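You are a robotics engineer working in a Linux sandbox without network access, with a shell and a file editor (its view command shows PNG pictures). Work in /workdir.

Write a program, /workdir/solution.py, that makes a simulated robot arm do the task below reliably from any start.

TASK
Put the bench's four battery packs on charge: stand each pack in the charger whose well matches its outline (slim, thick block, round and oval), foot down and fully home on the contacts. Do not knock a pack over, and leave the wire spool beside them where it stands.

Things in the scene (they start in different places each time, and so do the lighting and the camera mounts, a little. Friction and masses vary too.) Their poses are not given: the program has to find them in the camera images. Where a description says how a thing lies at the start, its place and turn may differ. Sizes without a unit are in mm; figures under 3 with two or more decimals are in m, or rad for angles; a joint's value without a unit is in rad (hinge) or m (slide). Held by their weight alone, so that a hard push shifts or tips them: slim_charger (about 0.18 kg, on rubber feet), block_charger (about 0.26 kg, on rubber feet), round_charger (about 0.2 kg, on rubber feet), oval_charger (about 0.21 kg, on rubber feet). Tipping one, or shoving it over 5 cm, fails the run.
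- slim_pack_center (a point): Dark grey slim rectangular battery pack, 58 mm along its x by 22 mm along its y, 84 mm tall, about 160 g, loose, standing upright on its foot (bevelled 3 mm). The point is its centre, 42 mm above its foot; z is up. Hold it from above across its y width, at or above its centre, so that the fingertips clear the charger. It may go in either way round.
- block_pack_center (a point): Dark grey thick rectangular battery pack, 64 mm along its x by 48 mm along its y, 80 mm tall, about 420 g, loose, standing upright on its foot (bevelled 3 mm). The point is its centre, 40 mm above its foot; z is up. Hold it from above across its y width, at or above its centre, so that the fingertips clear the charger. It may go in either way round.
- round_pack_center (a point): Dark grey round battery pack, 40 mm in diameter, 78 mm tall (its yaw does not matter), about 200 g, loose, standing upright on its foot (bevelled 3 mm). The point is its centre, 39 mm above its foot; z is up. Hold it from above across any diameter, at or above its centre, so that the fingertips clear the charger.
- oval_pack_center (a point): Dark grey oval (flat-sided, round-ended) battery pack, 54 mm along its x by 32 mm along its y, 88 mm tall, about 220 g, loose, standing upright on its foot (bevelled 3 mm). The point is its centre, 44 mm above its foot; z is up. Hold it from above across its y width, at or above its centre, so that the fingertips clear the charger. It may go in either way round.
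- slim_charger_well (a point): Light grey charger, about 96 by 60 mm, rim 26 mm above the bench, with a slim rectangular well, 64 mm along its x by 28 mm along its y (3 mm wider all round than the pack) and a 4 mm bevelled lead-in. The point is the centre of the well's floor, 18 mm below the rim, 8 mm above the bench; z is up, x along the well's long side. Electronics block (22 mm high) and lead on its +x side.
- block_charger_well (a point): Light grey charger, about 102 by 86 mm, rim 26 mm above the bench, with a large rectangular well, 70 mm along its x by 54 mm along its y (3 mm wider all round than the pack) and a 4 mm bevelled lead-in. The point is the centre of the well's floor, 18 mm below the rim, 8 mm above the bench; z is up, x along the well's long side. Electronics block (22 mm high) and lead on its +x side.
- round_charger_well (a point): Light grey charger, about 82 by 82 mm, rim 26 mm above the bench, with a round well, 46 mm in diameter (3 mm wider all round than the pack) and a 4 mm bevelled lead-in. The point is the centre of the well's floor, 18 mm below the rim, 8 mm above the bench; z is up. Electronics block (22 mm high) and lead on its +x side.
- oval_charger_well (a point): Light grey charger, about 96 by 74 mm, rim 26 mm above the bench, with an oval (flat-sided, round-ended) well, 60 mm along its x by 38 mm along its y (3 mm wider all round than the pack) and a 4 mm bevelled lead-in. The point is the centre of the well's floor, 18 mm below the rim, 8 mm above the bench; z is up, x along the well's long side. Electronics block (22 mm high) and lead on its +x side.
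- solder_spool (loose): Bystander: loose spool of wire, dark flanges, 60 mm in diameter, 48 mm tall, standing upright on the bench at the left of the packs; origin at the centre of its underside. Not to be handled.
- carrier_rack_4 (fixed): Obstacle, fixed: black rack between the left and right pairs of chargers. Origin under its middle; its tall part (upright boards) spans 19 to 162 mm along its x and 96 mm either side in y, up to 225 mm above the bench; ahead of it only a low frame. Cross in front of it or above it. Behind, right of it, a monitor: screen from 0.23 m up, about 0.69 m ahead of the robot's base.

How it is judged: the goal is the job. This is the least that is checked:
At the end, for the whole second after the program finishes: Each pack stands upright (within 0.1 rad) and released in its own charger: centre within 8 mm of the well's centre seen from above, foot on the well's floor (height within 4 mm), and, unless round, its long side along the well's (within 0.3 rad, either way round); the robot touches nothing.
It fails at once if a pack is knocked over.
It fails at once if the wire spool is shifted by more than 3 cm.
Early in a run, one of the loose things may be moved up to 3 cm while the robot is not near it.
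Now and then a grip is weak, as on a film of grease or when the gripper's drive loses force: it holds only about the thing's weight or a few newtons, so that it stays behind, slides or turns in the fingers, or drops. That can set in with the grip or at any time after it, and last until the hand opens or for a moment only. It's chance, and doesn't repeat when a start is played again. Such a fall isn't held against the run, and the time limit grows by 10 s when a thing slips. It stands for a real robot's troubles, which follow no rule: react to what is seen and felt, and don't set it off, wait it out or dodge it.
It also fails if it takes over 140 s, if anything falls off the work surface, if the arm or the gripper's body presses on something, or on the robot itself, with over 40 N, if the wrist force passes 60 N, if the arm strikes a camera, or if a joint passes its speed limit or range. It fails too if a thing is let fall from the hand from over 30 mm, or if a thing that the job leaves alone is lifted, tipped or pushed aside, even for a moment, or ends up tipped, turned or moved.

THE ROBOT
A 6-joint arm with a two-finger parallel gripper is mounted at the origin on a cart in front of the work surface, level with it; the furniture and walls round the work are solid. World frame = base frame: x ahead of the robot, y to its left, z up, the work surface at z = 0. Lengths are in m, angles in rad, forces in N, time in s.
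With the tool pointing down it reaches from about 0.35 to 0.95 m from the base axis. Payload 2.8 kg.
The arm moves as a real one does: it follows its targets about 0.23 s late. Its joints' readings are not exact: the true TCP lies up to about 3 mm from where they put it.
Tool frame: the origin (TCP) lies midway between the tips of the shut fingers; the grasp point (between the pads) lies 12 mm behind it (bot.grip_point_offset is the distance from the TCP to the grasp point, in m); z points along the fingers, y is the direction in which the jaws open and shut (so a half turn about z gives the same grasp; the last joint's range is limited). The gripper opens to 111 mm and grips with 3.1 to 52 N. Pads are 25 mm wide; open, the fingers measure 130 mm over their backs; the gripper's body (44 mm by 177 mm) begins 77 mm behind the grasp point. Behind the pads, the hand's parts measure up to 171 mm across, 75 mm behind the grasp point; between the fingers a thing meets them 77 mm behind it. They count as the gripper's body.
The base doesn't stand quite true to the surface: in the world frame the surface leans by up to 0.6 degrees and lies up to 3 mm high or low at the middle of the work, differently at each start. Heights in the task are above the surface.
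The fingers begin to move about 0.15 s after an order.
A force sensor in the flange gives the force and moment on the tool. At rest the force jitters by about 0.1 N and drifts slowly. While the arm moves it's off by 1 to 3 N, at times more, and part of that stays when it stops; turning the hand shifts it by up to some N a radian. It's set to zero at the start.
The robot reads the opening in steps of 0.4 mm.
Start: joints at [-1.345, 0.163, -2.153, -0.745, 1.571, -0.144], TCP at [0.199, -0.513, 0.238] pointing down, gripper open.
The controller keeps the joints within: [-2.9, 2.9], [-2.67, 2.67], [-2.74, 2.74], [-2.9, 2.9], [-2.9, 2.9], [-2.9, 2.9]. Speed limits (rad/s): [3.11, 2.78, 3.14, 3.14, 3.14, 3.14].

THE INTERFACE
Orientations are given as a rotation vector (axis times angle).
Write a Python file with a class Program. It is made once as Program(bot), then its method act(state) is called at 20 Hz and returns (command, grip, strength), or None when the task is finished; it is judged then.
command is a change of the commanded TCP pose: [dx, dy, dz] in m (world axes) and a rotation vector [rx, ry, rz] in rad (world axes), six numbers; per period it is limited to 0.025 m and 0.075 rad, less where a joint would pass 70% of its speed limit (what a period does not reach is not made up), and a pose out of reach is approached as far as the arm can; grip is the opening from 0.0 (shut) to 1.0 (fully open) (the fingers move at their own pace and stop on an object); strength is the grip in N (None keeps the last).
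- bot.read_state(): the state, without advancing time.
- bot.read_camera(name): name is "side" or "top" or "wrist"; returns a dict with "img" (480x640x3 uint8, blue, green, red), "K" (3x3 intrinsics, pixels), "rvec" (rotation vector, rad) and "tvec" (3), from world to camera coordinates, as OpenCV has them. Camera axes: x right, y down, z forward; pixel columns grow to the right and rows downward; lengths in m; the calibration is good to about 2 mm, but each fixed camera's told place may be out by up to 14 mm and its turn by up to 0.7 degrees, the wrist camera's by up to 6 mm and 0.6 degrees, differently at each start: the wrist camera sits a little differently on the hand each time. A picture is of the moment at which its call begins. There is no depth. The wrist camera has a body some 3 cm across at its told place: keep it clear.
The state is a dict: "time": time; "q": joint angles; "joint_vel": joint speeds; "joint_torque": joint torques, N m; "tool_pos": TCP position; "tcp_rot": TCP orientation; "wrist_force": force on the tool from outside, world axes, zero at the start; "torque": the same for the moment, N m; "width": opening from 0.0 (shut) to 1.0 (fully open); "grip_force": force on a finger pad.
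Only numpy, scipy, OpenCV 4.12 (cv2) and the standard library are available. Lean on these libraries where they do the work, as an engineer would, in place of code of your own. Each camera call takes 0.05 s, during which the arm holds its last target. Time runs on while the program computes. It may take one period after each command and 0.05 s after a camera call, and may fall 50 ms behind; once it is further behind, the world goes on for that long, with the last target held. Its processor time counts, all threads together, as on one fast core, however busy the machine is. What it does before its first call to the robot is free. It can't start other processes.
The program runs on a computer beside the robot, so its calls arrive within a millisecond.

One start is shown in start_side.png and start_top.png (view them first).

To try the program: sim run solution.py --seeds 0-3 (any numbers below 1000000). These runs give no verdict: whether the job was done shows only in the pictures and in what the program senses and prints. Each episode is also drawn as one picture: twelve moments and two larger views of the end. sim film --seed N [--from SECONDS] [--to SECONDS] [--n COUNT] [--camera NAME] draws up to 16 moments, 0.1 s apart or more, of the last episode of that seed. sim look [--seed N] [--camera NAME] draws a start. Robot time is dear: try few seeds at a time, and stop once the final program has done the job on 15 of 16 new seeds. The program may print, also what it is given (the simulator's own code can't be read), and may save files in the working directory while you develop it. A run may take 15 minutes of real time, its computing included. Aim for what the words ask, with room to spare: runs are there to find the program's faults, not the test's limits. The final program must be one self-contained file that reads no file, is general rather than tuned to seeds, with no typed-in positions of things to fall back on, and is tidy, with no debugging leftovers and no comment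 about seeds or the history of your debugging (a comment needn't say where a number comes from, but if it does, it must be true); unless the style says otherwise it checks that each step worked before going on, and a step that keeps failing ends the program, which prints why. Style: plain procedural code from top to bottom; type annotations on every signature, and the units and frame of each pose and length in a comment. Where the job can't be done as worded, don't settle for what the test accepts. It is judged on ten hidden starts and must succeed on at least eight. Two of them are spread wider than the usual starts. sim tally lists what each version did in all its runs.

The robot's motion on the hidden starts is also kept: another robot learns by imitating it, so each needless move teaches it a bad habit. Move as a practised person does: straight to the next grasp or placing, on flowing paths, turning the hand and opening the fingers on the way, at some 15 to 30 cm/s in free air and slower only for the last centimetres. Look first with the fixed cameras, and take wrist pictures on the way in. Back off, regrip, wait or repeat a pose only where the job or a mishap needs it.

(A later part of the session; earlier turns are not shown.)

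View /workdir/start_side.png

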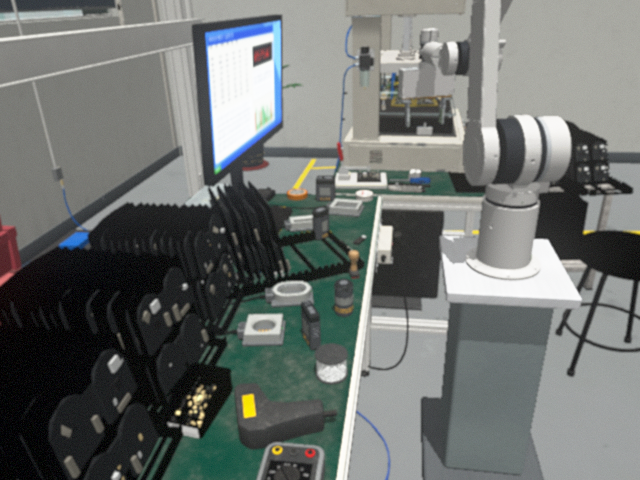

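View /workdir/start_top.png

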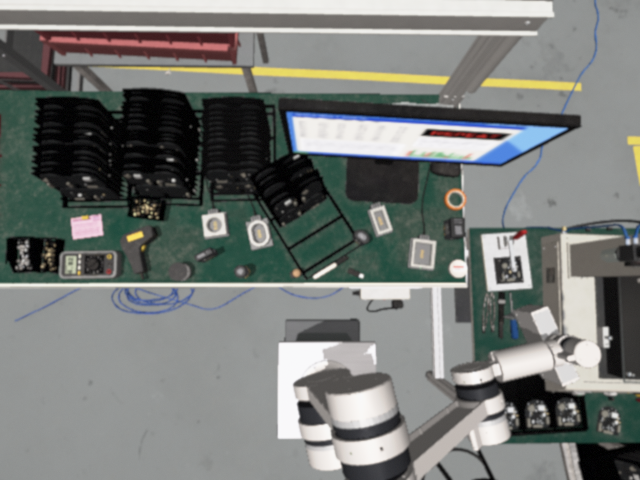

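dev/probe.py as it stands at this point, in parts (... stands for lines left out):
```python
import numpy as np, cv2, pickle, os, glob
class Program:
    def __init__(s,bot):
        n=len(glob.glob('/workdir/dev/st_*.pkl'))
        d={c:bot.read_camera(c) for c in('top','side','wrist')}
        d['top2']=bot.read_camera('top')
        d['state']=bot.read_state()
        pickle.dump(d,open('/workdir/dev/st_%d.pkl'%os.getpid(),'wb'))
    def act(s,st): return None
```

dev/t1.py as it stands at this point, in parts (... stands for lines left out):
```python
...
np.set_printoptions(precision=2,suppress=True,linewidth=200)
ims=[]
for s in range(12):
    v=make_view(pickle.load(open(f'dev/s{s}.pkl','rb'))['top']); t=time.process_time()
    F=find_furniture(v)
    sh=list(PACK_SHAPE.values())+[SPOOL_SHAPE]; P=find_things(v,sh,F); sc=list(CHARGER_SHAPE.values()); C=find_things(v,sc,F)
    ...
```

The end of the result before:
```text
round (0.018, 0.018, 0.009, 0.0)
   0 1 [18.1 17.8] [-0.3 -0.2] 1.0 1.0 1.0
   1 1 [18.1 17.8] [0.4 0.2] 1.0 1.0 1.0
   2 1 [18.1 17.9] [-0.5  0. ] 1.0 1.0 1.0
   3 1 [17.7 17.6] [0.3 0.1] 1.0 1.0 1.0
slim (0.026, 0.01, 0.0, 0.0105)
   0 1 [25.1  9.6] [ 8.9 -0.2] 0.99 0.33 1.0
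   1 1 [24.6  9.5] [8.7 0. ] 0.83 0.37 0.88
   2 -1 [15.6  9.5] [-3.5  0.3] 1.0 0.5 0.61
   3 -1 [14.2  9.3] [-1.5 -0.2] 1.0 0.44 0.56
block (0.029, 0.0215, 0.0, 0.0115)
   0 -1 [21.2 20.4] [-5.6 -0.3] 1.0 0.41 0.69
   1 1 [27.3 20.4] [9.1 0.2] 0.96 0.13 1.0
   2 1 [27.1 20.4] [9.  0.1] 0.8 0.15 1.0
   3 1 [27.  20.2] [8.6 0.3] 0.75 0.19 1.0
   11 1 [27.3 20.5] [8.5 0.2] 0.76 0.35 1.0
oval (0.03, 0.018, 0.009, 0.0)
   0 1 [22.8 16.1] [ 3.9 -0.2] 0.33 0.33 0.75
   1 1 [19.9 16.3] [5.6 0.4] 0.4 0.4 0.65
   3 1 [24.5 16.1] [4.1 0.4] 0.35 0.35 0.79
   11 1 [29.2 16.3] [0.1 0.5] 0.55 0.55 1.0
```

```bash
cd /workdir; cat > solution.py <<'E'
"""Put four battery packs into their chargers.

The top camera gives the layout.  Wrist pictures taken on the way in refine the pack and the
charger that the hand is heading for, and watch the pack while it is carried.

Units: m, rad, s, N.  World frame: the robot's base, x ahead, y left, z up.  Tool frame: origin
between the fingertips, z along the fingers, y across the jaws, x towards the wrist camera.
A pose is a 4x4 matrix that maps a thing's own frame into the frame named beside it.  The own
frame of a pack, a charger or the spool has its origin under its middle, z up, x along its length.
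A hand pose is [x, y, z, yaw, lean]: the TCP (m, world), the heading of tool x (rad, not wrapped)
and the angle (rad) by which the hand leans away from its camera, about the jaws' axis.
"""
import itertools
from collections.abc import Callable, Generator
from dataclasses import dataclass, field
from typing import Any

import cv2
import numpy as np
from scipy.ndimage import binary_fill_holes, gaussian_filter1d, maximum_filter
from scipy.optimize import linear_sum_assignment
from scipy.spatial.transform import Rotation

cv2.setNumThreads(1)

Array = np.ndarray
Command = tuple[Array, float, float]
Steps = Generator[Command, None, Any]

# Length, width, height and corner radius of a pack, m.
PACK_SIZE = {"slim": (0.058, 0.022, 0.084, 0.002), "block": (0.064, 0.048, 0.080, 0.002),
             "round": (0.040, 0.040, 0.078, 0.020), "oval": (0.054, 0.032, 0.088, 0.016)}
# Length, width and corner radius of the light label on a pack's top, and its offset along the pack, m.
LABEL_SIZE = {"slim": (0.0247, 0.0094, 0.0, 0.0087), "block": (0.0272, 0.0203, 0.0, 0.009),
              "round": (0.018, 0.018, 0.009, 0.0), "oval": (0.029, 0.016, 0.008, 0.0)}
# Length and width of a charger's base plate, then length, width and corner radius of its rim, m.
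CHARGER_SIZE = {"slim": (0.094, 0.058, 0.087, 0.051, 0.0), "block": (0.100, 0.084, 0.093, 0.077, 0.0),
                "round": (0.080, 0.080, 0.073, 0.073, 0.0), "oval": (0.093, 0.071, 0.085, 0.063, 0.0315)}
KINDS = tuple(PACK_SIZE)
WELL_FLOOR, RIM_HEIGHT = 0.008, 0.026  # m above the bench
MONITOR_X = 0.69  # m, world
WORK_AREA = np.array([(0.30, -0.55), (0.80, 0.70)])  # m, world: least and greatest x and y mapped
MAP_CELL = 0.003  # m per cell of the maps of the work area

# The arm's links as fitted to its joint and TCP readings, m.
SHOULDER_HEIGHT, UPPER_ARM, FOREARM = 0.2974, 0.4161, 0.3506
WRIST_LINK, WRIST_OFFSET, TOOL_LENGTH = 0.2192, 0.0791, 0.2319
JAW_SPAN = 0.111  # m, fully open
PAD_MIDDLE = 0.020  # m behind the TCP
FINGER_GAP = 0.012  # m between each open finger and the pack
GRIP_FORCE, SEATING_GRIP = 45.0, 12.0  # N; the lighter grip lets a pack yield when it touches down
CONTACT_FORCE = 5.5  # N

PERIOD = 0.05  # s
PICTURE_INTERVAL = 0.2  # s between wrist pictures
SPEED, CREEP_SPEED = 0.26, 0.025  # m/s
ACCELERATION = 0.8  # m/s^2
METRIC = np.array([1.0, 1.0, 1.0, 0.24, 0.24])  # m of path per m or rad of a hand pose
PATH_STEP, ROUNDING = 0.002, 0.026  # m: spacing of a path's points, and smoothing of its corners
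CRUISE_HEIGHT = 0.165  # m, TCP, world: a carried pack clears the others, the gripper's body the racks
RACK_BERTH = 0.085  # m kept between the TCP and the racks when passing
OVERTRAVEL = 0.008  # m by which a pack is aimed below the surface it is to touch
PENALTY = 60.0  # m of extra travel worth spending per m of missing margin
ATTEMPTS = 5


class TaskError(Exception):
    """A step has failed for good."""


# ---------------------------------------------------------------- geometry

def make_pose(position: Any = (0.0, 0.0, 0.0), rotvec: Any = (0.0, 0.0, 0.0)) -> Array:
    """Pose from a position (m) and a rotation vector (rad), both in the outer frame."""
    pose = np.eye(4)
    pose[:3, :3] = cv2.Rodrigues(np.array(rotvec, float))[0]
    pose[:3, 3] = np.ravel(position)
    return pose


def transform(pose: Array, points: Array) -> Array:
    """Points (m) of a pose's own frame, in its outer frame."""
    return points @ pose[:3, :3].T + pose[:3, 3]


def nudge(pose: Array, change: Array) -> Array:
    """Pose shifted by change[:3] (m) and turned about its origin by change[3:] (rad), outer axes."""
    moved = make_pose(pose[:3, 3] + change[:3], change[3:])
    moved[:3, :3] = moved[:3, :3] @ pose[:3, :3]
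    return moved


def difference(pose: Array, start: Array) -> Array:
    """The change (m, rad, outer axes) that nudges start into pose."""
    turn = Rotation.from_matrix(pose[:3, :3] @ start[:3, :3].T).as_rotvec()
    return np.r_[pose[:3, 3] - start[:3, 3], turn]


def variances(*deviations: float) -> Array:
    """Diagonal covariance of a nudge from its six standard deviations (m, rad)."""
    return np.diag(np.square(deviations))


def heading(pose: Array) -> float:
    """Direction (rad) of a world pose's x axis seen from above."""
    return float(np.arctan2(pose[1, 0], pose[0, 0]))


def apart(first: Array, second: Array) -> float:
    """Distance (m) between two world points seen from above."""
    return float(np.hypot(first[0] - second[0], first[1] - second[1]))


def wrap(angle: Any, period: float = 2 * np.pi) -> Any:
    """Angle (rad) brought within half a period of zero."""
    return (angle + period / 2) % period - period / 2


def ramp(value: Any, zero_at: float, one_at: float) -> Any:
    return np.clip((value - zero_at) / (one_at - zero_at), 0.0, 1.0)


def prism(length: float, width: float, radius: float, bottom: float, top: float) -> Array:
    """Vertices (m, own frame) of an upright prism on a centred rectangle with rounded corners."""
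    outline = []
    for quarter, (sx, sy) in enumerate(((1, 1), (-1, 1), (-1, -1), (1, -1))):
        for angle in (quarter + np.linspace(0, 1, 7 if radius > 0.005 else 2)) * np.pi / 2:
            outline.append((sx * (length / 2 - radius) + radius * np.cos(angle),
                            sy * (width / 2 - radius) + radius * np.sin(angle)))
    return np.array([(x, y, z) for z in (bottom, top) for x, y in outline])


# ---------------------------------------------------------------- what things look like

def greenness(bgr: Array) -> Array:
    blue, green, red = bgr[..., 0], bgr[..., 1], bgr[..., 2]
    return (green - (red + blue) / 2) / (green + 10)


def not_mat(bgr: Array, mat: Any = 0.12) -> Array:
    """1 for grey pixels, 0 for those as green as the bench's mat."""
    return ramp(greenness(bgr) / mat, 0.95, 0.2)


def dark_grey(bgr: Array, mat: Any = 0.12) -> Array:
    return not_mat(bgr, mat) * ramp(bgr[..., 1], 175, 130) * ramp(bgr[..., 1], 8, 18)


def light_grey(bgr: Array, mat: Any = 0.2) -> Array:
    return not_mat(bgr, mat / 2) * ramp(bgr[..., 1], 35, 75)


def olive(bgr: Array) -> Array:
    """1 for the colour of the finger pads."""
    blue, green, red = bgr[..., 0], bgr[..., 1], bgr[..., 2]
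    return ramp((green - 0.6 * blue - 0.4 * red) / (green + 10), 0.04, 0.12)


def lightness(bgr: Array) -> Array:
    return 2.0 * np.log(bgr[..., 1] + 10)


def local_mat(image: Array, cell: float) -> Array:
    """Greenness of the mat around each cell (m) of a plan view."""
    green = greenness(image)
    is_mat = cv2.erode((green > 0.08).astype(np.float32), np.ones((3, 3), np.uint8))
    total, share = (cv2.blur(layer, (round(0.04 / cell),) * 2) for layer in (green * is_mat, is_mat))
    return (total + 0.002) / (share + 0.01)


@dataclass
class Shape:
    parts: list[Array]  # vertices of convex parts, m, own frame
    colour: Callable[..., Array]  # higher on the shape than around it
    height: float = 0.0  # m
    reach: float = 0.0  # m from the own z axis to the farthest vertex
    period: float = 0.0  # rad of yaw after which it looks the same; 0 if round
    patch: Array | None = None  # vertices of the markings or the well's mouth on its top, m, own frame
    contrast: float = 1.0  # positive if the patch is lighter than the top around it


def pack_shape(kind: str) -> Shape:
    """Prism with bevelled foot and top."""
    length, width, height, radius = PACK_SIZE[kind]
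    label_length, label_width, label_radius, offset = LABEL_SIZE[kind]
    body = prism(length - 0.001, width - 0.001, radius - 0.0005, 0.003, height - 0.003)
    ends = prism(length - 0.006, width - 0.006, max(radius - 0.003, 0.0), 0.0, height)
    markings = prism(label_length + 2.2 * offset, label_width, label_radius, height, height)
    return Shape([np.vstack([body, ends])], dark_grey, height, np.hypot(body[:, 0], body[:, 1]).max(),
                 0.0 if length == width else np.pi, markings)


def label_shape(kind: str, end: int) -> Shape:
    """A pack's label alone, at its +x (end 1) or -x (end -1) end."""
    length, width, radius, offset = LABEL_SIZE[kind]
    height = PACK_SIZE[kind][2]
    return Shape([prism(length, width, radius, height, height) + (end * offset, 0.0, 0.0)], lightness)


def charger_shape(kind: str) -> Shape:
    """Base plate and the walls of the well."""
    length, width, rim_length, rim_width, rim_radius = CHARGER_SIZE[kind]
    pack_length, pack_width, _, pack_radius = PACK_SIZE[kind]
    parts = [prism(length, width, 0.0, 0.002, WELL_FLOOR),
             prism(rim_length, rim_width, rim_radius, WELL_FLOOR, RIM_HEIGHT)]
    mouth = prism(pack_length + 0.010, pack_width + 0.010, pack_radius + 0.005, RIM_HEIGHT, RIM_HEIGHT)
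    return Shape(parts, light_grey, RIM_HEIGHT, np.hypot(length, width) / 2,
                 np.pi / 2 if length == width else np.pi, mouth, -2.0)


def pad_parts(opening: float) -> list[Array]:
    """The olive part of the two finger pads (m, tool frame) at an opening in m."""
    pad = prism(0.023, 0.003, 0.0, -0.048, -0.002)
    return [pad + (0.0, side * (opening / 2 + 0.0015), 0.0) for side in (-1, 1)]


def hand_parts(opening: float) -> list[Array]:
    """Convex covers of the fingers and the gripper's body (m, tool frame) at an opening in m."""
    parts = [prism(0.044, 0.180, 0.0, -0.120, -0.089)]
    for side in (-1, 1):
        tip = prism(0.026, 0.009, 0.0, -0.002, 0.001) + (0.0, side * (opening / 2 + 0.004), 0.0)
        root = prism(0.028, 0.014, 0.0, -0.089, -0.070) + (0.0, side * (opening / 2 + 0.007), 0.0)
        slide = prism(0.030, 0.040, 0.0, -0.089, -0.072) + (0.0, side * (opening / 2 + 0.020), 0.0)
        parts += [np.vstack([tip, root]), slide]
    return parts


PACK_SHAPES = [pack_shape(kind) for kind in KINDS]
CHARGER_SHAPES = [charger_shape(kind) for kind in KINDS]
SPOOL_SHAPE = Shape([prism(0.060, 0.060, 0.030, 0.0, 0.048)], dark_grey, 0.048, 0.030)


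# ---------------------------------------------------------------- finding a shape in a picture

@dataclass
class View:
    image: Array  # blue, green, red
    lens: Array  # 3x3 intrinsics, pixels
    camera: Array  # pose of the camera in the frame in which things are located
    clear: Array  # 1 where the picture is not covered by the hand or its load
    time: float = 0.0  # s


@dataclass
class Fit:
    pose: Array  # in the view's frame
    spread: Array  # 6x6 covariance of a nudge of the pose, m and rad
    support: float  # share of the outline in sight that lies on a matching edge
    sight: float  # share of the outline that is in sight


def make_view(shot: dict[str, Any]) -> View:
    """View in the world frame from a camera's picture and its told pose."""
    camera = np.linalg.inv(make_pose(shot["tvec"], np.ravel(shot["rvec"])))
    return View(shot["img"], np.array(shot["K"]), camera, np.ones(shot["img"].shape[:2], np.uint8))


def project(view: View, points: Array) -> Array:
    """Pixels of points given in m in the view's frame."""
    rays = (points - view.camera[:3, 3]) @ view.camera[:3, :3] @ view.lens.T
    return rays[..., :2] / np.maximum(rays[..., 2:], 0.01)


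def fill_hull(canvas: Array, pixels: Array, value: int) -> None:
    cv2.fillConvexPoly(canvas, cv2.convexHull(np.round(pixels * 16).astype(np.int32)), value, shift=4)


def plan_view(view: View, corner: Array, cells: Array, cell: float) -> tuple[Array, Array]:
    """The picture and its clear mask on a level grid from corner (m, world): rows x, columns y."""
    grid = np.array([[0.0, cell, corner[0]], [cell, 0.0, corner[1]], [0.0, 0.0, corner[2]], [0, 0, 1]])
    homography = view.lens @ np.linalg.inv(view.camera)[:3] @ grid
    flags = cv2.INTER_LINEAR | cv2.WARP_INVERSE_MAP
    image, clear = (cv2.warpPerspective(layer, homography, (cells[1], cells[0]), flags=flags)
                    for layer in (view.image, view.clear))
    return image.astype(np.float32), clear.astype(np.float32)


def all_yaws(shape: Shape) -> Array:
    """Yaws (rad) that cover every look of a shape."""
    return np.arange(-shape.period / 2, shape.period / 2, np.pi / 12) if shape.period else np.zeros(1)


def search(view: View, shape: Shape, near: Array, radius: float, yaws: Array) -> tuple[float, Array]:
    """Best match (about 1 if clean) of a standing shape's silhouette and patch, and its world pose.

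    The shape's origin is sought within radius (m) of near (m, world) at the given yaws (rad).
    """
    eye, top = view.camera[:3, 3], near + (0.0, 0.0, shape.height)
    cell = max(0.002, 0.85 * eye[2] / view.lens[0, 0])  # m
    border, slack = round(0.008 / cell), round(radius / cell)  # cells
    turns = Rotation.from_euler("z", yaws[:, None]).as_matrix().transpose(0, 2, 1)

    def on_grid(vertices: Array) -> Array:
        rays = vertices @ turns + near - eye
        return (eye + rays * (top[2] - eye[2]) / rays[..., 2:] - top)[..., :2] / cell

    outlines = [on_grid(part) for part in shape.parts]
    patches = None if shape.patch is None else on_grid(shape.patch)
    extent = np.hstack(outlines).reshape(-1, 2)
    low = np.floor(extent.min(axis=0)).astype(int) - border - 1
    size = np.ceil(extent.max(axis=0)).astype(int) + border + 2 - low
    image, clear = plan_view(view, top + np.r_[low - slack, 0] * cell, size + 2 * slack, cell)
    coverage = (shape.colour(image, local_mat(image, cell)) - 0.5) * clear
    light = lightness(image)
    light = 0.2 * (light - np.average(light, weights=clear + 1e-6)) * clear
    evidence = np.dstack([coverage, light]).astype(np.float32)
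    disc = cv2.getStructuringElement(cv2.MORPH_ELLIPSE, (2 * border + 1, 2 * border + 1))
    best = (-np.inf, near, 0.0)
    for index, yaw in enumerate(yaws):
        body, patch = np.zeros((2, *size), np.uint8)
        template = np.zeros((*size, 2), np.float32)
        for outline in outlines:
            fill_hull(body, (outline[index] - low)[:, ::-1], 1)
        if patches is not None:
            fill_hull(patch, (patches[index] - low)[:, ::-1], 1)
            surround = (cv2.dilate(patch, disc) - patch) * body
            template[..., 1] = shape.contrast * (patch / patch.sum() - surround / surround.sum())
        inside, outside = (body - cv2.erode(body, disc)) * (1 - patch), cv2.dilate(body, disc) - body
        template[..., 0] = inside / inside.sum() - outside / outside.sum()
        _, score, _, (column, row) = cv2.minMaxLoc(cv2.matchTemplate(evidence, template, cv2.TM_CCORR))
        if score > best[0]:
            best = (score, near + np.array([row - slack, column - slack, 0]) * cell, yaw)
    return best[0], make_pose(best[1], (0.0, 0.0, best[2]))


def silhouette(view: View, shape: Shape, pose: Array) -> tuple[Array, Array]:
    """Points along a shape's outline (m, own frame) and their outward normals in the picture."""
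    corners = [project(view, transform(pose, part)).astype(np.float32) for part in shape.parts]
    rings = [cv2.convexHull(pixels, returnPoints=False).ravel() for pixels in corners]
    points, normals = [], []
    for index, (part, pixels, ring) in enumerate(zip(shape.parts, corners, rings)):
        ring = np.r_[ring, ring[0]]
        sides = np.diff(pixels[ring], axis=0)
        lengths = np.linalg.norm(sides, axis=1) + 1e-6
        run = np.r_[0.0, np.cumsum(lengths)]
        stations = (np.arange(80) + 0.5) / 80 * run[-1]
        own = np.column_stack([np.interp(stations, run, part[ring, axis]) for axis in range(3)])
        along = (sides / lengths[:, None])[np.searchsorted(run, stations) - 1]
        outer = np.ones(len(own), bool)
        for other in set(range(len(rings))) - {index}:
            hull = corners[other][rings[other]]
            outer &= [cv2.pointPolygonTest(hull, tuple(pixel), False) < 0
                      for pixel in project(view, transform(pose, own))]
        points.append(own[outer])
        normals.append(np.column_stack([along[:, 1], -along[:, 0]])[outer])
    return np.vstack(points), np.vstack(normals)


def find_edges(view: View, shape: Shape, pixels: Array, normals: Array,
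               span: int) -> tuple[Array, Array, Array]:
    """Offset (pixels) of the shape's edge along each normal, whether it was found, and if in sight."""
    steps = np.arange(-span - 3, span + 4)
    lines = (pixels[:, None] + steps[None, :, None] * normals[:, None]).astype(np.float32)
    profile = cv2.remap(view.image, lines, None, cv2.INTER_LINEAR).astype(np.float32)
    in_sight = cv2.remap(view.clear, lines, None, cv2.INTER_NEAREST)[:, span:span + 7].all(axis=1)
    colour = shape.colour(profile)
    change = np.linalg.norm(profile[:, 3:-1] - profile[:, 1:-3], axis=2)
    leaving = np.maximum(colour[:, :-4] - colour[:, 4:], 0.0)
    rating = np.sqrt(change) * leaving * np.exp(-0.5 * (steps[2:-2] / span) ** 2)
    rows, best = np.arange(len(pixels)), rating[:, 1:-1].argmax(axis=1) + 1
    before, peak, after = (change[rows, best + shift] for shift in (-1, 0, 1))
    fine = np.clip((after - before) / np.maximum(2 * (2 * peak - before - after), 1e-3), -1, 1)
    return steps[2:-2][best] + fine, in_sight & (leaving[rows, best] > 0.4), in_sight


def fit_outline(view: View, shapes: list[Shape], prior: Array, spread: Array, spans: tuple[int, ...]) -> Fit:
    """Pull the shapes' common pose (view's frame) from prior onto edges within spans pixels in turn."""
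    pose, weight = prior, np.linalg.inv(spread)
    for span in spans:
        edges = []
        for shape in shapes:
            points, normals = silhouette(view, shape, pose)
            pixels = project(view, transform(pose, points))
            edges.append((points, normals, pixels, *find_edges(view, shape, pixels, normals, span)))
        points, normals, pixels, offsets, found, in_sight = map(np.concatenate, zip(*edges))
        slopes = np.column_stack([
            ((project(view, transform(nudge(pose, step), points)) - pixels) * normals).sum(axis=1) / 1e-4
            for step in np.eye(6) * 1e-4])
        pull, step = weight @ difference(prior, pose), np.zeros(6)
        for tolerance in (span, span / 2, span / 4):
            trust = found / (1 + ((offsets - slopes @ step) / tolerance) ** 2) ** 2 / 3.0 ** 2
            certainty = weight + slopes.T @ (slopes * trust[:, None])
            step = np.linalg.solve(certainty, pull + slopes.T @ (trust * offsets))
        pose = nudge(pose, step)
    matched = found & (np.abs(offsets - slopes @ step) < 1.5)
    return Fit(pose, np.linalg.inv(certainty), matched.sum() / max(in_sight.sum(), 1), in_sight.mean())


# ---------------------------------------------------------------- the layout, from the top camera

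@dataclass
class Thing:
    shape: Shape
    pose: Array  # world
    mapped: Array | None  # m, world: where the top camera put it; None once the robot has touched it
    spread: Array | None = None  # 6x6 covariance (m, rad) while the wrist camera has a fix on it
    seen: float = -np.inf  # s, when the wrist camera last saw it


def bench_map(view: View, height: float) -> Array:
    """The work area's colours as seen at a height in m above the bench."""
    cells = np.round((WORK_AREA[1] - WORK_AREA[0]) / MAP_CELL).astype(int)
    return plan_view(view, np.r_[WORK_AREA[0], height], cells, MAP_CELL)[0]


def distance_map(covered: Array) -> Array:
    """Map of the distance (m) to the nearest covered cell."""
    return cv2.distanceTransform((covered == 0).astype(np.uint8), cv2.DIST_L2, 5) * MAP_CELL


def find_racks(view: View) -> Array:
    """Map of the distance (m) to the racks: dark areas, black in places and larger than any pack."""
    image = cv2.GaussianBlur(bench_map(view, 0.0), (0, 0), 1.0)
    brightness, square = image[..., 1], np.ones((5, 5), np.uint8)
    dark = ((not_mat(image) > 0.5) & (brightness < 90)).astype(np.uint8)
    dark = cv2.morphologyEx(cv2.morphologyEx(dark, cv2.MORPH_OPEN, square), cv2.MORPH_CLOSE, square)
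    dark = binary_fill_holes(dark).astype(np.uint8)
    cores = cv2.morphologyEx(dark, cv2.MORPH_OPEN, cv2.getStructuringElement(cv2.MORPH_ELLIPSE, (27, 27)))
    count, areas = cv2.connectedComponents(cores)
    black = 0.3 * np.median(brightness[greenness(image) > 0.1])
    racks = [area for area in range(1, count) if np.percentile(brightness[areas == area], 10) < black]
    if not racks:
        raise TaskError("the top camera does not show the racks")
    return distance_map(cv2.dilate(np.isin(areas, racks).astype(np.uint8), np.ones((15, 15), np.uint8)) & dark)


def find_things(view: View, shapes: list[Shape], racks: Array) -> list[Thing]:
    """One of each of some shapes of the same colour, standing on the mat clear of the racks."""
    size = np.sqrt(0.02 * min(shape.reach for shape in shapes)) / MAP_CELL  # cells
    image = bench_map(view, shapes[0].height / 2)
    mat = (greenness(image) > 0.08).astype(np.float32)
    colour = shapes[0].colour(image, local_mat(image, MAP_CELL))
    colour = np.maximum(colour, binary_fill_holes(colour > 0.5) * (1 - mat)).astype(np.float32)
    blobs = cv2.GaussianBlur(colour, (0, 0), 0.6 * size) - cv2.GaussianBlur(colour, (0, 0), 1.4 * size)
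    blobs *= (racks > 0) & (cv2.GaussianBlur(mat, (0, 0), 2 * size) > 0.3)
    peaks = np.argwhere((blobs == maximum_filter(blobs, round(3 * size))) & (blobs > 0.1))
    peaks = peaks[np.argsort(-blobs[tuple(peaks.T)])][:5 * len(shapes) - 10]
    places = np.c_[peaks * MAP_CELL + WORK_AREA[0], np.zeros(len(peaks))]
    radius = 0.6 * size * MAP_CELL + 0.006
    matches = [[search(view, shape, place, radius, all_yaws(shape)) for place in places] for shape in shapes]
    scores = np.array([[score for score, _ in row] for row in matches])
    rows, columns = linear_sum_assignment(scores, maximize=True)
    if len(rows) < len(shapes) or scores[rows, columns].min() < 0.35:
        raise TaskError("the top camera does not show all the packs and chargers")
    poses = [matches[row][column][1] for row, column in zip(rows, columns)]
    return [Thing(shape, pose, pose[:3, 3].copy()) for shape, pose in zip(shapes, poses)]


# ---------------------------------------------------------------- what the program knows

@dataclass
class Job:
    bot: Any
    state: dict[str, Any]
    target: Array  # commanded hand pose
    told_mount: Array  # told pose of the wrist camera, tool frame
    mount: Array  # its true pose, tool frame
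    racks: Array  # map of the distance to the racks, m
    clutter: Array  # map of the distance to anything that is not bare mat, m
    packs: dict[str, Thing]
    chargers: dict[str, Thing]
    spool: Thing
    map_error: Array = field(default_factory=lambda: np.zeros(3))  # m, world: true less mapped place
    opening: float = JAW_SPAN  # commanded, m
    strength: float = GRIP_FORCE  # commanded, N
    picture_time: float = -np.inf  # s, of the last wrist picture


def tool_pose(state: dict[str, Any]) -> Array:
    """Measured pose of the tool, world."""
    return make_pose(state["tool_pos"], state["tcp_rot"])


def jaw_width(job: Job) -> float:
    """Measured opening, m."""
    return job.state["width"] * JAW_SPAN


def calibrate_mount(view: View, opening: float) -> Array:
    """True pose of the wrist camera (tool frame) from the pads in a tool-frame view; opening in m."""
    told = make_pose(view.camera[:3, 3])
    pads = Shape([part - told[:3, 3] for part in pad_parts(opening)], olive)
    spread = variances(0.004, 0.004, 0.004, 0.005, 0.005, 0.005)
    fit = fit_outline(view, [pads], told, spread, (16, 12, 8, 5, 3, 3))
    if fit.support < 0.5:
        raise TaskError("the wrist camera does not show the finger pads")
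    return told @ np.linalg.inv(fit.pose) @ view.camera


def survey(bot: Any, state: dict[str, Any]) -> Job:
    """Map the bench with the top camera and calibrate the wrist camera, before any move."""
    top, wrist = make_view(bot.read_camera("top")), make_view(bot.read_camera("wrist"))
    wrist.camera = np.linalg.inv(tool_pose(state)) @ wrist.camera
    mount = calibrate_mount(wrist, state["width"] * JAW_SPAN)
    racks = find_racks(top)
    clutter = distance_map(greenness(bench_map(top, 0.0)) < 0.05)
    *packs, spool = find_things(top, [*PACK_SHAPES, SPOOL_SHAPE], racks)
    chargers = find_things(top, CHARGER_SHAPES, racks)
    hand = np.r_[state["tool_pos"], heading(tool_pose(state)), 0.0]
    return Job(bot, state, hand, wrist.camera, mount, racks, clutter,
               dict(zip(KINDS, packs)), dict(zip(KINDS, chargers)), spool)


def all_things(job: Job) -> list[Thing]:
    return [*job.packs.values(), *job.chargers.values(), job.spool]


def register_map(job: Job) -> None:
    """Shift what only the top camera has seen by the error that the wrist camera has shown in it."""
    untouched = [thing for thing in all_things(job) if thing.mapped is not None]
    errors = [thing.pose[:3, 3] - thing.mapped for thing in untouched if thing.seen > 0]
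    if errors:
        job.map_error = np.median(errors, axis=0)
    for thing in untouched:
        if thing.seen < 0:
            thing.pose[:3, 3] = thing.mapped + job.map_error


def clearance(job: Job, points: Array) -> Array:
    """Distance (m) from world points to the racks, seen from above."""
    cells = np.round((points[..., :2] - job.map_error[:2] - WORK_AREA[0]) / MAP_CELL).astype(int)
    cells = np.clip(cells, 0, np.array(job.racks.shape) - 1)
    return job.racks[cells[..., 0], cells[..., 1]]


# ---------------------------------------------------------------- following things with the wrist camera

@dataclass
class Load:
    """A pack in the hand."""
    kind: str
    pose: Array  # tool frame
    label: Shape
    first_fit: Array  # pose that fitted the picture at the grip, tool frame
    last_fit: Array  # pose that fitted the latest picture, tool frame
    slides: list[float]  # m by which the foot had left its first place, picture by picture
    gripped: Array  # pose at the grip, tool frame


def picture_due(job: Job) -> bool:
    return job.state["time"] - job.picture_time > PICTURE_INTERVAL - 0.01


def wrist_view(job: Job) -> View:
    """A wrist picture in the world frame, with the hand masked."""
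    view = make_view(job.bot.read_camera("wrist"))
    tool = view.camera @ np.linalg.inv(job.told_mount)
    view.camera = tool @ job.mount
    for part in hand_parts(jaw_width(job)):
        fill_hull(view.clear, project(view, transform(tool, part)), 0)
    view.time = job.picture_time = job.state["time"]
    return view


def acquire(view: View, thing: Thing, near: Array, radius: float) -> bool:
    """Get a fix on a standing thing within radius (m) of near (m, world); tell whether it worked."""
    shape = thing.shape
    turn = 0.1 if shape.period else 1e-4  # rad
    _, pose = search(view, shape, near, radius, all_yaws(shape))
    score, pose = search(view, shape, pose[:3, 3], 0.008, heading(pose) + np.arange(-2, 3) * turn)
    fit = fit_outline(view, [shape], pose, variances(0.005, 0.005, 0.004, 1e-4, 1e-4, turn), (8, 5, 3))
    found = score > 0.6 * fit.sight and fit.support > 0.6 and fit.sight > 0.3
    if found:
        thing.pose, thing.spread, thing.seen = fit.pose, fit.spread, view.time
    return found


def observe(view: View, thing: Thing) -> None:
    """Update a standing thing's world pose from a wrist view, if the view shows enough of it."""
    distance = apart(thing.pose[:3, 3], view.camera[:3, 3])
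    if distance > 0.25:
        return
    outline = project(view, transform(thing.pose, silhouette(view, thing.shape, thing.pose)[0]))
    sight = cv2.remap(view.clear, outline[None].astype(np.float32), None, cv2.INTER_NEAREST).mean()
    good_view = sight > (0.15 if distance < 0.1 else 0.6)
    if thing.spread is None:
        if good_view:
            acquire(view, thing, thing.pose[:3, 3], 0.05)
    elif sight > 0.25:
        drift = variances(0.001, 0.001, 0.0005, 0.0, 0.0, 0.01 if thing.shape.period else 0.0)
        fit = fit_outline(view, [thing.shape], thing.pose, thing.spread + drift, (6, 3))
        if fit.support > 0.5:
            thing.pose, thing.spread, thing.seen = fit.pose, fit.spread, view.time
        elif good_view and view.time - thing.seen > 0.3:
            thing.spread = None


def fit_in_hand(job: Job, view: View, shapes: list[Shape], prior: Array) -> Fit:
    """Fit a pack (tool frame) that can slide between the pads and pivot about the jaws' axis."""
    moves = np.array([[0.004, 0, 0, 0, 0, 0], [0, 0, 0.006, 0, 0, 0], [0.0036, 0, 0, 0, 0.06, 0]])
    spread = moves.T @ moves + variances(1e-4, 5e-4, 1e-4, 0.005, 1e-4, 0.005)
    return fit_outline(View(view.image, view.lens, job.mount, view.clear), shapes, prior, spread, (8, 5, 3))


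def take_load(job: Job, kind: str) -> Load:
    """Note how a pack that has just been gripped sits in the hand, and how it looks there."""
    pack, view = job.packs[kind], wrist_view(job)
    pose = np.linalg.inv(tool_pose(job.state)) @ make_pose(pack.pose[:3, 3], (0.0, 0.0, job.target[3]))
    pose[1, 3] = 0.0
    labels = [label_shape(kind, end) for end in (1, -1)]
    label = max(labels, key=lambda shape: fit_in_hand(job, view, [pack.shape, shape], pose).support)
    fitted = pose
    for _ in range(3):
        fitted = fit_in_hand(job, view, [pack.shape, label], fitted).pose
    return Load(kind, pose, label, fitted, fitted, [0.0, 0.0], pose)


def follow_load(job: Job, view: View, load: Load) -> None:
    """Update where the pack sits in the hand from a wrist view, then mask it in that view."""
    shape = job.packs[load.kind].shape
    fit = fit_in_hand(job, view, [shape, load.label], load.last_fit)
    if fit.support < 0.55:
        for slide, pivot in ((0.012, 0.0), (0.024, 0.0), (0.004, 0.2), (0.004, -0.2)):
            guess = nudge(load.last_fit, np.array([0.06 * pivot, 0.0, slide, 0.0, pivot, 0.0]))
            other = fit_in_hand(job, view, [shape, load.label], guess)
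            fit = other if other.support > fit.support + 0.1 else fit
    if fit.support > 0.45:
        load.last_fit = fit.pose
    pose = load.last_fit @ np.linalg.inv(load.first_fit) @ load.gripped
    slide = float(np.linalg.norm(pose[:3, 3] - load.gripped[:3, 3]))
    load.slides.append(slide)
    load.pose = pose if slide > 0.004 else load.gripped
    outline = transform(view.camera @ np.linalg.inv(job.mount) @ load.pose, shape.parts[0] * (1.1, 1.1, 1.0))
    fill_hull(view.clear, project(view, outline), 0)


def is_seated(job: Job, view: View, kind: str) -> bool:
    """Whether a wrist view shows a pack's label where it is when the pack is home in its well."""
    charger = job.chargers[kind]
    home = nudge(charger.pose, np.array([0.0, 0.0, WELL_FLOOR, 0.0, 0.0, 0.0]))
    spread = variances(0.004, 0.004, 0.005, 1e-4, 1e-4, 0.05)
    fit = max((fit_outline(view, [label_shape(kind, end)], home, spread, (14, 8, 5, 3)) for end in (1, -1)),
              key=lambda fit: fit.support)
    off = difference(fit.pose, home)
    print("  seated?", (off[:3] * 1000).round(1), round(fit.support, 2), round(fit.sight, 2))  # DEV
    return fit.support > 0.45 and np.hypot(off[0], off[1]) < 0.007 and off[2] < 0.007


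# ---------------------------------------------------------------- moving the hand

@dataclass
class Gate:
    height: float  # m above the goal, below which the fingers or their load could hit something
    play: float  # m by which the hand may be off sideways there
    ready: Callable[[], bool]


def hand_matrix(hand: Array) -> Array:
    """World pose of the tool at a hand pose."""
    pose = make_pose(hand[:3])
    pose[:3, :3] = Rotation.from_euler("ZYX", (hand[3], -hand[4], np.pi)).as_matrix()
    return pose


def joint_angles(hands: Array) -> Array:
    """The first four joints and, nearly, the last one (rad) for each of some hand poses."""
    x, y, z, yaw, lean = hands.T
    back, up = TOOL_LENGTH * np.sin(lean), TOOL_LENGTH * np.cos(lean)
    x, y = x - back * np.cos(yaw), y - back * np.sin(yaw)
    radius = np.sqrt(x * x + y * y - WRIST_OFFSET ** 2)
    base = np.arctan2(y, x) - np.arctan2(WRIST_OFFSET, radius)
    slope = np.arctan2(back * np.cos(yaw - base), up)
    out, rise = radius - WRIST_LINK * np.cos(slope), z + up - WRIST_LINK * np.sin(slope) - SHOULDER_HEIGHT
    cosine = (out ** 2 + rise ** 2 - UPPER_ARM ** 2 - FOREARM ** 2) / (2 * UPPER_ARM * FOREARM)
    bend = np.arccos(np.clip(cosine, -1.0, 1.0))
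    shoulder = np.arctan2(out, rise) - np.arctan2(FOREARM * np.sin(bend), UPPER_ARM + FOREARM * np.cos(bend))
    return np.column_stack([base, shoulder, -bend, np.pi / 2 - slope - shoulder - bend, base - yaw])


def send(job: Job, hand: Array) -> Steps:
    """Spend one period moving the target towards a hand pose, within the controller's limits."""
    change = hand - job.target
    swing = np.abs(np.diff(joint_angles(np.array([job.target, hand])), axis=0)).max()
    excess = max(np.linalg.norm(change[:3]) / 0.0245, np.linalg.norm(change[3:]) / 0.073, swing / 0.09)
    reached = job.target + change / max(excess, 1.0)
    command = difference(hand_matrix(reached), hand_matrix(job.target))
    job.target = reached
    yield command, job.opening / JAW_SPAN, job.strength


def clock(job: Job) -> float:
    """The time (s), counting a picture taken in this period."""
    return max(job.state["time"], job.picture_time + PERIOD)


def wait_until(job: Job, done: Callable[[], Any], limit: float) -> Steps:
    """Hold the target until done() gives something or for limit seconds; return what it gave."""
    end = job.state["time"] + limit
    while not (result := done()) and job.state["time"] < end:
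        yield from send(job, job.target)
    return result


def crossing(job: Job, start: Array, end: Array) -> Array:
    """Points (x, y in m, world) from start to end, bowed towards the robot to pass the racks."""
    line = np.linspace(start[:2], end[:2], 60)
    ends = clearance(job, line[[0, -1]])
    distance = np.linalg.norm(line[:, None] - line[[0, -1]], axis=2)
    wanted = np.minimum(RACK_BERTH, (ends - 0.006 + 0.3 * distance).min(axis=1))
    shifts = np.arange(0.0, 0.2, MAP_CELL)
    free = clearance(job, line[:, None] - shifts[:, None] * (1.0, 0.0)) >= wanted[:, None]
    needed = bow = shifts[free.argmax(axis=1)]
    for _ in range(25):
        bow = np.maximum(needed, gaussian_filter1d(bow, 4.0))
        bow[[0, -1]] = 0.0
    return line - bow[:, None] * (1.0, 0.0)


def resample(path: Array) -> Array:
    """Hand poses (or their leading coordinates) evenly spaced PATH_STEP apart along a path."""
    run = np.r_[0.0, np.cumsum(np.linalg.norm(np.diff(path * METRIC[:path.shape[1]], axis=0), axis=1))]
    stations = np.linspace(0.0, run[-1], max(round(run[-1] / PATH_STEP), 2) + 1)
    return np.column_stack([np.interp(stations, run, column) for column in path.T])


def route(job: Job, start: Array, end: Array, height: float) -> Array:
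    """Hand poses from start up to height (m, world), across and down to end, turning while aloft."""
    across = crossing(job, start, end)
    levels = np.linspace(max(start[2], height), max(end[2], height), len(across))
    line = resample(np.vstack([start[:3], np.c_[across, levels], end[:3]]))
    margin = min(60, len(line) - 1)
    padded = np.pad(line, ((margin, margin), (0, 0)), mode="reflect", reflect_type="odd")
    line = gaussian_filter1d(padded, ROUNDING / PATH_STEP, axis=0, radius=margin)[margin:-margin]
    aloft = np.cumsum(np.r_[0.0, ramp(line[1:, 2], min(height, line[:, 2].max()) - 0.045, height)])
    return resample(np.c_[line, start[3:] + np.outer(aloft / aloft[-1], (end - start)[3:])])


def speed_limits(path: Array, creep: float) -> Array:
    """Speed (m/s) allowed along a path: less in bends, and CREEP_SPEED over its last creep metres."""
    bend = np.linalg.norm(np.gradient(np.gradient(path[:, :3], axis=0), axis=0), axis=1) / PATH_STEP ** 2
    limits = np.minimum(SPEED, np.sqrt(ACCELERATION / (gaussian_filter1d(bend, 3.0) + 1e-6)))
    swing = np.abs(np.gradient(joint_angles(path), axis=0)).max(axis=1) / PATH_STEP  # rad/m
    limits = np.minimum(limits, 1.2 / (swing + 1e-6))
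    left = np.arange(len(path))[::-1] * PATH_STEP
    limits = np.minimum(limits, CREEP_SPEED + 5.0 * np.maximum(left - creep, 0.0))
    for index in range(len(path) - 2, -1, -1):
        limits[index] = min(limits[index], np.sqrt(limits[index + 1] ** 2 + 2 * ACCELERATION * PATH_STEP))
    return limits


def travel(job: Job, goal: Callable[[], Array], height: float, watch: Callable[[], str | None] = lambda: None,
           gate: Gate | None = None, creep: float = 0.0) -> Steps:
    """Move to the hand pose goal(), which may shift on the way, crossing at height (m, world).

    The hand passes the gate only when ready and lined up.  watch() is called every period and ends
    the move by naming what it noticed.  Returns that, "arrived", or "held up" at the gate.
    """
    path = route(job, job.target, goal(), height)
    limits, last = speed_limits(path, creep), len(path) - 1
    moved = np.cumsum(np.linalg.norm(np.gradient(path, axis=0) * METRIC * (1, 1, 0.05, 1, 1), axis=1) + 1e-9)
    blend = ramp(moved / moved[-1], 0.0, 0.9)  # share of a shift of the goal that applies along the path
    place, speed, waited, before = 0.0, 0.0, 0.0, clock(job) - PERIOD
    correction, trim = np.zeros(5), np.zeros(5)  # hand pose offsets, for the goal's shift and the arm's error
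    while not (noticed := watch()):
        elapsed, before = np.clip(clock(job) - before, PERIOD, 2 * PERIOD), clock(job)
        end, left = goal(), (last - place) * PATH_STEP
        error = (end - path[-1]) * blend[round(place)] - correction
        correction += error * min(elapsed / 0.15, 0.15 * elapsed / (np.linalg.norm(error * METRIC) + 1e-9))
        speed = min(speed + ACCELERATION * elapsed, limits[round(place)])
        if gate and left > gate.height - 0.003:
            off = job.state["tool_pos"] - end[:3]
            allowed = gate.play + 0.1 * max(off[2] - gate.height, 0.0)
            if not gate.ready() or max(np.hypot(off[0], off[1]), np.linalg.norm(error * METRIC)) > allowed:
                to_gate = max(left - gate.height, 0.0)
                speed = min(speed, np.sqrt(2 * ACCELERATION * to_gate), to_gate / elapsed)
                waited += elapsed * (speed < 0.01)
                if waited > 2.0:
                    return "held up"
                if waited > 0.3 and speed < 0.01:
                    trim[:2] -= 2.0 * elapsed * np.clip(off[:2], -0.005, 0.005)
        place = min(place + speed * elapsed / PATH_STEP, last)
        hand = np.array([np.interp(place, np.arange(last + 1), column) for column in path.T]) + correction + trim
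        yield from send(job, hand)
        if place == last and np.allclose(job.target, hand):
            print("    waited %.2f" % waited)  # DEV
            return "arrived"
    print("    waited %.2f" % waited)  # DEV
    return noticed


def rise_to(job: Job, level: float) -> Steps:
    """Move straight up until the TCP is at level (m, world), unless it is higher already."""
    end = np.r_[job.target[:2], max(level, job.target[2]), job.target[3:]]
    yield from travel(job, lambda: end, 0.0)


# ---------------------------------------------------------------- choosing grasps and places

@dataclass
class Plan:
    kind: str
    pick: Array  # hand pose
    put: Array  # hand pose
    cost: float  # m of travel, with penalties


def hand_on(kind: str, foot: Array, yaw: float, lean: float) -> Array:
    """Hand pose with the pads over the upper half of a pack whose foot is at a point (m, world)."""
    ahead = PAD_MIDDLE * np.sin(lean) * np.array([np.cos(yaw), np.sin(yaw)])
    return np.r_[foot[:2] + ahead, foot[2] + PACK_SIZE[kind][2] / 2 + 0.002, yaw, lean]


def hand_placing(load: Load, foot: Array, yaw: float) -> Array:
    """Hand pose that holds the load upright with its foot at a point (m, world)."""
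    hand = np.r_[0.0, 0.0, 0.0, yaw, np.arctan2(load.pose[0, 2], -load.pose[2, 2])]
    hand[:3] = foot - transform(hand_matrix(hand), load.pose[:3, 3])
    return hand


def aligned_yaw(thing: Thing, kind: str, yaw: float) -> float:
    """The hand's yaw (rad) nearest to the given one that lies along a pack or a well."""
    return yaw if kind == "round" else yaw + wrap(heading(thing.pose) - yaw, np.pi)


def well_floor(charger: Thing) -> Array:
    """Centre of a well's floor, m, world."""
    return charger.pose[:3, 3] + (0.0, 0.0, WELL_FLOOR)


def strain(hands: Array) -> Array:
    """How far each of some hand poses takes the elbow and last joint past their safe ranges, as m."""
    joints = np.abs(joint_angles(hands))
    return 0.3 * np.maximum(joints[:, 2] - 2.71, 0.0) + 0.2 * np.maximum(joints[:, 4] - 2.72, 0.0)


def crowding(job: Job, hand: Array, kind: str) -> float:
    """How far (m) a hand pose brings camera, body and fingers within their margins of other things."""
    tool = hand_matrix(hand)
    camera = (tool @ job.mount)[:3, 3]
    body = np.array([(x, y, -0.089) for x in (-0.022, 0.022) for y in (-0.088, 0.0, 0.088)])
    side = PACK_SIZE[kind][1] / 2 + FINGER_GAP + 0.005
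    fingers = transform(tool, np.array([(x, y, 0.0) for x in (-0.008, 0.008) for y in (-side, side)]))
    others = [job.spool] + [pack for name, pack in job.packs.items() if name != kind]
    room = min(np.linalg.norm(fingers[:, :2] - other.pose[:2, 3], axis=1).min() - other.shape.reach
               for other in others)
    shortfalls = [0.024 - clearance(job, camera), camera[0] + 0.035 - MONITOR_X, 0.015 - room,
                  0.012 - clearance(job, transform(tool, body)).min()]
    return float(np.maximum(shortfalls, 0.0).sum())


def plan_grasp(job: Job, kind: str) -> Plan:
    """The hand poses at a pack and at its charger with the least turning and leaning that is safe."""
    start, pack, charger = job.target, job.packs[kind], job.chargers[kind]
    ways = crossing(job, start, pack.pose[:3, 3]), crossing(job, pack.pose[:3, 3], charger.pose[:3, 3])

    def options(thing: Thing, foot: Array, lean: float) -> list[tuple[Array, float]]:
        yaws = heading(thing.pose) + np.arange(-1, 2) * np.pi
        if kind == "round":
            yaws = wrap(start[3] + np.arange(12) * np.pi / 6)
        hands = np.array([hand_on(kind, foot, yaw, lean) for yaw in yaws if abs(yaw) < 3.8])
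        return [(hand, PENALTY * (excess + crowding(job, hand, kind))) for hand, excess in zip(hands, strain(hands))]

    def leg_cost(way: Array, first: Array, second: Array) -> float:
        hands = np.c_[way, np.full(len(way), CRUISE_HEIGHT), np.linspace(first[3:], second[3:], len(way))]
        return np.linalg.norm((second - first) * METRIC) + PENALTY * strain(hands).max()

    best = Plan(kind, start, start, np.inf)
    for lean in (0.0, 0.15, 0.3):
        puts = options(charger, well_floor(charger), lean)
        for pick, pick_penalty in options(pack, pack.pose[:3, 3], lean):
            so_far = lean + pick_penalty + leg_cost(ways[0], start, pick)
            for put, put_penalty in puts:
                cost = so_far + put_penalty + 0.05 * abs(put[3])
                if cost < best.cost:
                    cost += leg_cost(ways[1], pick, put)
                    best = min(best, Plan(kind, pick, put, cost), key=lambda plan: plan.cost)
    return best


def working_order(job: Job) -> tuple[str, ...]:
    """The order of the packs with the least empty-handed travel."""
    def empty_travel(order: tuple[str, ...]) -> float:
        starts = [job.target] + [job.chargers[kind].pose[:3, 3] for kind in order]
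        return sum(apart(job.packs[kind].pose[:3, 3], start) for kind, start in zip(order, starts))

    return min(itertools.permutations(KINDS), key=empty_travel)


def free_spot(job: Job, kind: str) -> Array:
    """The nearest place (m, world) to stand the held pack: bare mat, or where it was taken from."""
    pack = job.packs[kind]
    cells = np.argwhere((job.clutter > pack.shape.reach + 0.008) & (job.racks > 0.11))
    spots = np.c_[cells * MAP_CELL + WORK_AREA[0], np.zeros(len(cells))] + job.map_error
    usable = strain(np.c_[spots + (0.0, 0.0, 0.045), np.tile(job.target[3:], (len(spots), 1))]) == 0
    for thing in all_things(job):
        if thing is not pack:
            usable &= np.linalg.norm(spots[:, :2] - thing.pose[:2, 3], axis=1) > thing.shape.reach + 0.06
    spots = np.vstack([pack.pose[:3, 3], spots[usable]])
    return spots[np.linalg.norm(spots[:, :2] - job.target[:2], axis=1).argmin()]


# ---------------------------------------------------------------- the steps of the job

def look_for(job: Job, kind: str, things: dict[str, Thing], load: Load | None) -> Steps:
    """Look down on where a pack or charger should be and search widely; return whether it was found."""
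    thing, yaw = things[kind], job.target[3]
    near = thing.pose[:3, 3].copy()
    hand = np.r_[near[:2] - 0.03 * np.array([np.cos(yaw), np.sin(yaw)]), 0.24, yaw, job.target[4]]
    yield from travel(job, lambda: hand, hand[2])
    yield from wait_until(job, lambda: np.abs(job.state["joint_vel"]).max() < 0.05, 1.0)
    view = wrist_view(job)
    if load:
        follow_load(job, view, load)
    if thing.seen < 0:
        for other in things.values():
            place = other.pose
            if other is not thing and other.seen < 0 and acquire(view, other, near, 0.04):
                thing.pose, thing.mapped, other.mapped = place, other.mapped, thing.mapped
                return True
    return any(acquire(view, thing, near, radius) for radius in (0.04, 0.09, 0.15))


def open_hand(job: Job, kind: str) -> Steps:
    """Open the fingers clear of a pack."""
    job.opening = PACK_SIZE[kind][1] + 2 * FINGER_GAP
    if not (yield from wait_until(job, lambda: jaw_width(job) > PACK_SIZE[kind][1] + 0.008, 2.0)):
        raise TaskError("the fingers do not open")


def pick_up(job: Job, plan: Plan) -> Steps:
    """Go to a pack and grip it.  Returns "gripped", "missed" or "held up"."""
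    kind, pack = plan.kind, job.packs[plan.kind]
    width = PACK_SIZE[kind][1]

    def goal() -> Array:
        return hand_on(kind, pack.pose[:3, 3], aligned_yaw(pack, kind, plan.pick[3]), plan.pick[4])

    def watch() -> None:
        tcp = job.state["tool_pos"]
        if tcp[2] > 0.11:
            job.opening = width + 2 * FINGER_GAP
        if picture_due(job) and tcp[2] > pack.pose[2, 3] + pack.shape.height - 0.01 and apart(tcp, goal()) < 0.33:
            view = wrist_view(job)
            if pack.spread is not None:
                observe(view, job.chargers[kind])
            observe(view, pack)

    astride = np.abs((goal() - job.target) / (0.008, 0.008, 0.05, 0.1, 0.35)).max() < 1.0
    gate = None if astride else Gate(pack.shape.height / 2 + 0.008, 0.006, lambda: pack.spread is not None)
    if (yield from travel(job, goal, 0.0 if astride else CRUISE_HEIGHT, watch, gate)) == "held up":
        return "held up"
    yield from wait_until(job, lambda: np.linalg.norm(job.state["tool_pos"] - job.target[:3]) < 0.010, 0.5)
    register_map(job)
    job.opening, job.strength, pack.mapped = 0.0, GRIP_FORCE, None
    widths = [np.inf]

    def closed() -> bool:
        widths.append(jaw_width(job))
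        return job.state["grip_force"] > 0.7 * GRIP_FORCE or (job.state["grip_force"] > 1 and widths[-1] == widths[-2])

    yield from wait_until(job, closed, 1.5)
    print("  gripped %.2f w%.1f f%.1f" % (job.state["time"], jaw_width(job) * 1000, job.state["grip_force"]), (1000 * (job.state["tool_pos"] - goal()[:3])).round(1), "z", pack.pose[2, 3].round(4))  # DEV
    return "gripped" if abs(jaw_width(job) - width) < 0.004 else "missed"


def lower_onto(job: Job, load: Load, surface: Callable[[], Array], yaw: Callable[[], float], height: float,
               charger: Thing | None) -> Steps:
    """Carry the load at height (m, world) and lower it until its foot touches surface() (m, world).

    Returns "down", "blocked" (touched too high), "held up", "slipping" or "lost".
    """
    began, forces = job.state["time"], []

    def goal() -> Array:
        return hand_placing(load, surface() - (0.0, 0.0, OVERTRAVEL), yaw())

    def watch() -> str | None:
        if jaw_width(job) < PACK_SIZE[load.kind][1] - 0.006:
            return "lost"
        foot = transform(tool_pose(job.state), load.pose[:3, 3])
        distance = apart(foot, surface())
        above = foot[2] - surface()[2] if distance < 0.015 else np.inf
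        job.strength = SEATING_GRIP if above < 0.035 and load.slides[-1] < 0.004 else GRIP_FORCE
        forces.append(job.state["wrist_force"][2])
        if above < 0.06 and forces[-1] > np.median(forces[-12:]) + CONTACT_FORCE:
            print("  touch %.2f" % job.state["time"], (1000 * (foot - surface())).round(1), job.state["wrist_force"].round(1), "slide %.1f" % (1000 * max(load.slides)))  # DEV
            return "blocked" if above > 0.008 else "down"
        if picture_due(job) and above > 0.02:
            view = wrist_view(job)
            follow_load(job, view, load)
            if charger:
                observe(view, charger)
                creeping = min(np.diff(load.slides[-3:])) > 0.0025 and load.slides[-1] > 0.008
                if distance > 0.08 and (creeping or load.slides[-1] > 0.02):
                    return "slipping"
        return None

    gate = None
    if charger:
        gate = Gate(RIM_HEIGHT - WELL_FLOOR + OVERTRAVEL + 0.006, 0.0025,
                    lambda: charger.spread is not None and charger.seen > began)
    outcome = yield from travel(job, goal, height, watch, gate, OVERTRAVEL + 0.003)
    if outcome == "arrived":
        outcome = (yield from wait_until(job, watch, 0.4)) or "down"
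    if outcome in ("down", "blocked"):
        yield from send(job, np.r_[job.target[:2], job.state["tool_pos"][2], job.target[3:]])
    return outcome


def seat(job: Job, plan: Plan, load: Load) -> Steps:
    """Carry the load to its charger and lower it onto the well's floor; returns as lower_onto."""
    charger = job.chargers[plan.kind]
    aim, height = np.zeros(3), CRUISE_HEIGHT  # m, world: offset from the well's centre, and crossing height
    for _ in range(3):
        outcome = yield from lower_onto(job, load, lambda: well_floor(charger) + aim,
                                        lambda: aligned_yaw(charger, plan.kind, plan.put[3]), height, charger)
        if outcome == "blocked":
            push = job.state["wrist_force"][:2]
            aim[:2] += 0.002 * push / max(np.linalg.norm(push), 5.0)
            height = job.target[2] + 0.055
        elif outcome == "held up" and (yield from look_for(job, plan.kind, job.chargers, load)):
            height = CRUISE_HEIGHT
        else:
            break
        print(f"{plan.kind} pack: {outcome} at its charger, trying again")
    return outcome


def charge_pack(job: Job, kind: str) -> Steps:
    """Put one pack on charge, gripping it anew after a mishap."""
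    pack, charger = job.packs[kind], job.chargers[kind]
    for _ in range(ATTEMPTS):
        plan = plan_grasp(job, kind)
        print(kind, plan.pick.round(3), plan.put.round(3), round(plan.cost, 2))  # DEV
        outcome = yield from pick_up(job, plan)
        if outcome == "gripped":
            load = take_load(job, kind)
            outcome = yield from seat(job, plan, load)
            if outcome == "down":
                yield from open_hand(job, kind)
                pack.pose = nudge(charger.pose, np.array([0.0, 0.0, WELL_FLOOR, 0.0, 0.0, 0.0]))
                if is_seated(job, wrist_view(job), kind):
                    return
                outcome = "not seated"
            elif outcome != "lost":
                print(f"{kind} pack: {outcome}, standing it on the bench for a new grip")
                spot, yaw = free_spot(job, kind), job.target[3]
                height = CRUISE_HEIGHT if apart(spot, job.target) > 0.03 else job.target[2]
                outcome = yield from lower_onto(job, load, lambda: spot, lambda: yaw, height, None)
            foot = transform(tool_pose(job.state), load.pose[:3, 3])
            pack.pose = make_pose(np.r_[foot[:2], pack.pose[2, 3]], (0.0, 0.0, job.target[3]))
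        yield from open_hand(job, kind)
        if outcome == "down":
            continue
        print(f"{kind} pack: {outcome}, looking for it")
        pack.spread = None
        found = yield from look_for(job, kind, job.packs, None)
        if charger.seen > 0 and apart(job.target, well_floor(charger)) < 0.1 and is_seated(job, wrist_view(job), kind):
            return
        if not found:
            raise TaskError(f"the {kind} pack is not to be seen standing")
    raise TaskError(f"the {kind} pack is not on charge after {ATTEMPTS} attempts")


def charge_all(job: Job) -> Steps:
    yield from send(job, job.target)
    for kind in working_order(job):
        yield from charge_pack(job, kind)
    yield from rise_to(job, 0.14)
    yield from wait_until(job, lambda: job.state["tool_pos"][2] > 0.13, 1.0)
    print("All four packs are on charge.")


class Program:
    def __init__(self, bot: Any) -> None:
        self.bot = bot
        self.job: Job | None = None
        self.steps: Steps | None = None

    def act(self, state: dict[str, Any]) -> Command | None:
        try:
            if self.job is None:
                self.job = survey(self.bot, state)
                self.steps = charge_all(self.job)
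            self.job.state = state
            return next(self.steps, None)
        except TaskError as error:
            print(f"Stopped: {error}.")
            return None
E
cat > dev/t1.py <<'E'
import sys,pickle,time,glob;sys.path.insert(0,'/workdir');sys.path.insert(0,'/workdir/dev')
import solution as A
from solution import *
from lg import load
np.set_printoptions(precision=2,suppress=True,linewidth=200)
lsa=A.linear_sum_assignment;R=[]
def f(sc,maximize):
    r,c=lsa(sc,maximize=True);tot=sc[r,c].sum();m=[]
    for i in r:
        s=sc.copy();s[i,c[i]]=-9;a,b=lsa(s,maximize=True);m.append(tot-s[a,b].sum())
    R.append('own %s margin %s rank %d/%d'%(sc[r,c],np.array(m),c.max()+1,sc.shape[1]));return r,c
A.linear_sum_assignment=f
ims=[]
for s in sys.argv[1:]:
    shot=pickle.load(open(f'dev/s{s}.pkl','rb'))['top'] if int(s)<12 else load(s)[2][0][2]
    v=make_view(shot); t=time.process_time()
    F=find_racks(v);P=find_things(v,PACK_SHAPES+[SPOOL_SHAPE],F)+find_things(v,CHARGER_SHAPES,F)
    print(s,round(time.process_time()-t,2),*R[-2:])
    im=cv2.resize(v.image,None,fx=2,fy=2,interpolation=cv2.INTER_CUBIC)
    for k,th in enumerate(P):
        q=project(v,transform(th.pose,silhouette(v,th.shape,th.pose)[0]))*2+.5
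        for u in q[::2]: cv2.circle(im,tuple(u.round().astype(int).tolist()),0,[(0,0,255),(255,100,0),(0,255,255),(255,0,255),(255,255,255)][k%5],-1)
    c=np.argwhere((F>0)&(F<.004))*MAP_CELL+WORK_AREA[0]
    for u in project(v,np.c_[c,np.zeros(len(c))])*2: cv2.circle(im,tuple(u.round().astype(int).tolist()),0,(0,255,0),-1)
    ims.append(im[300:590,220:1000])
from lg import sheet;sheet(ims,2)
E
OMP_NUM_THREADS=1 python3 dev/t1.py {0..11}; dev/go.sh solution.py 0-1
```

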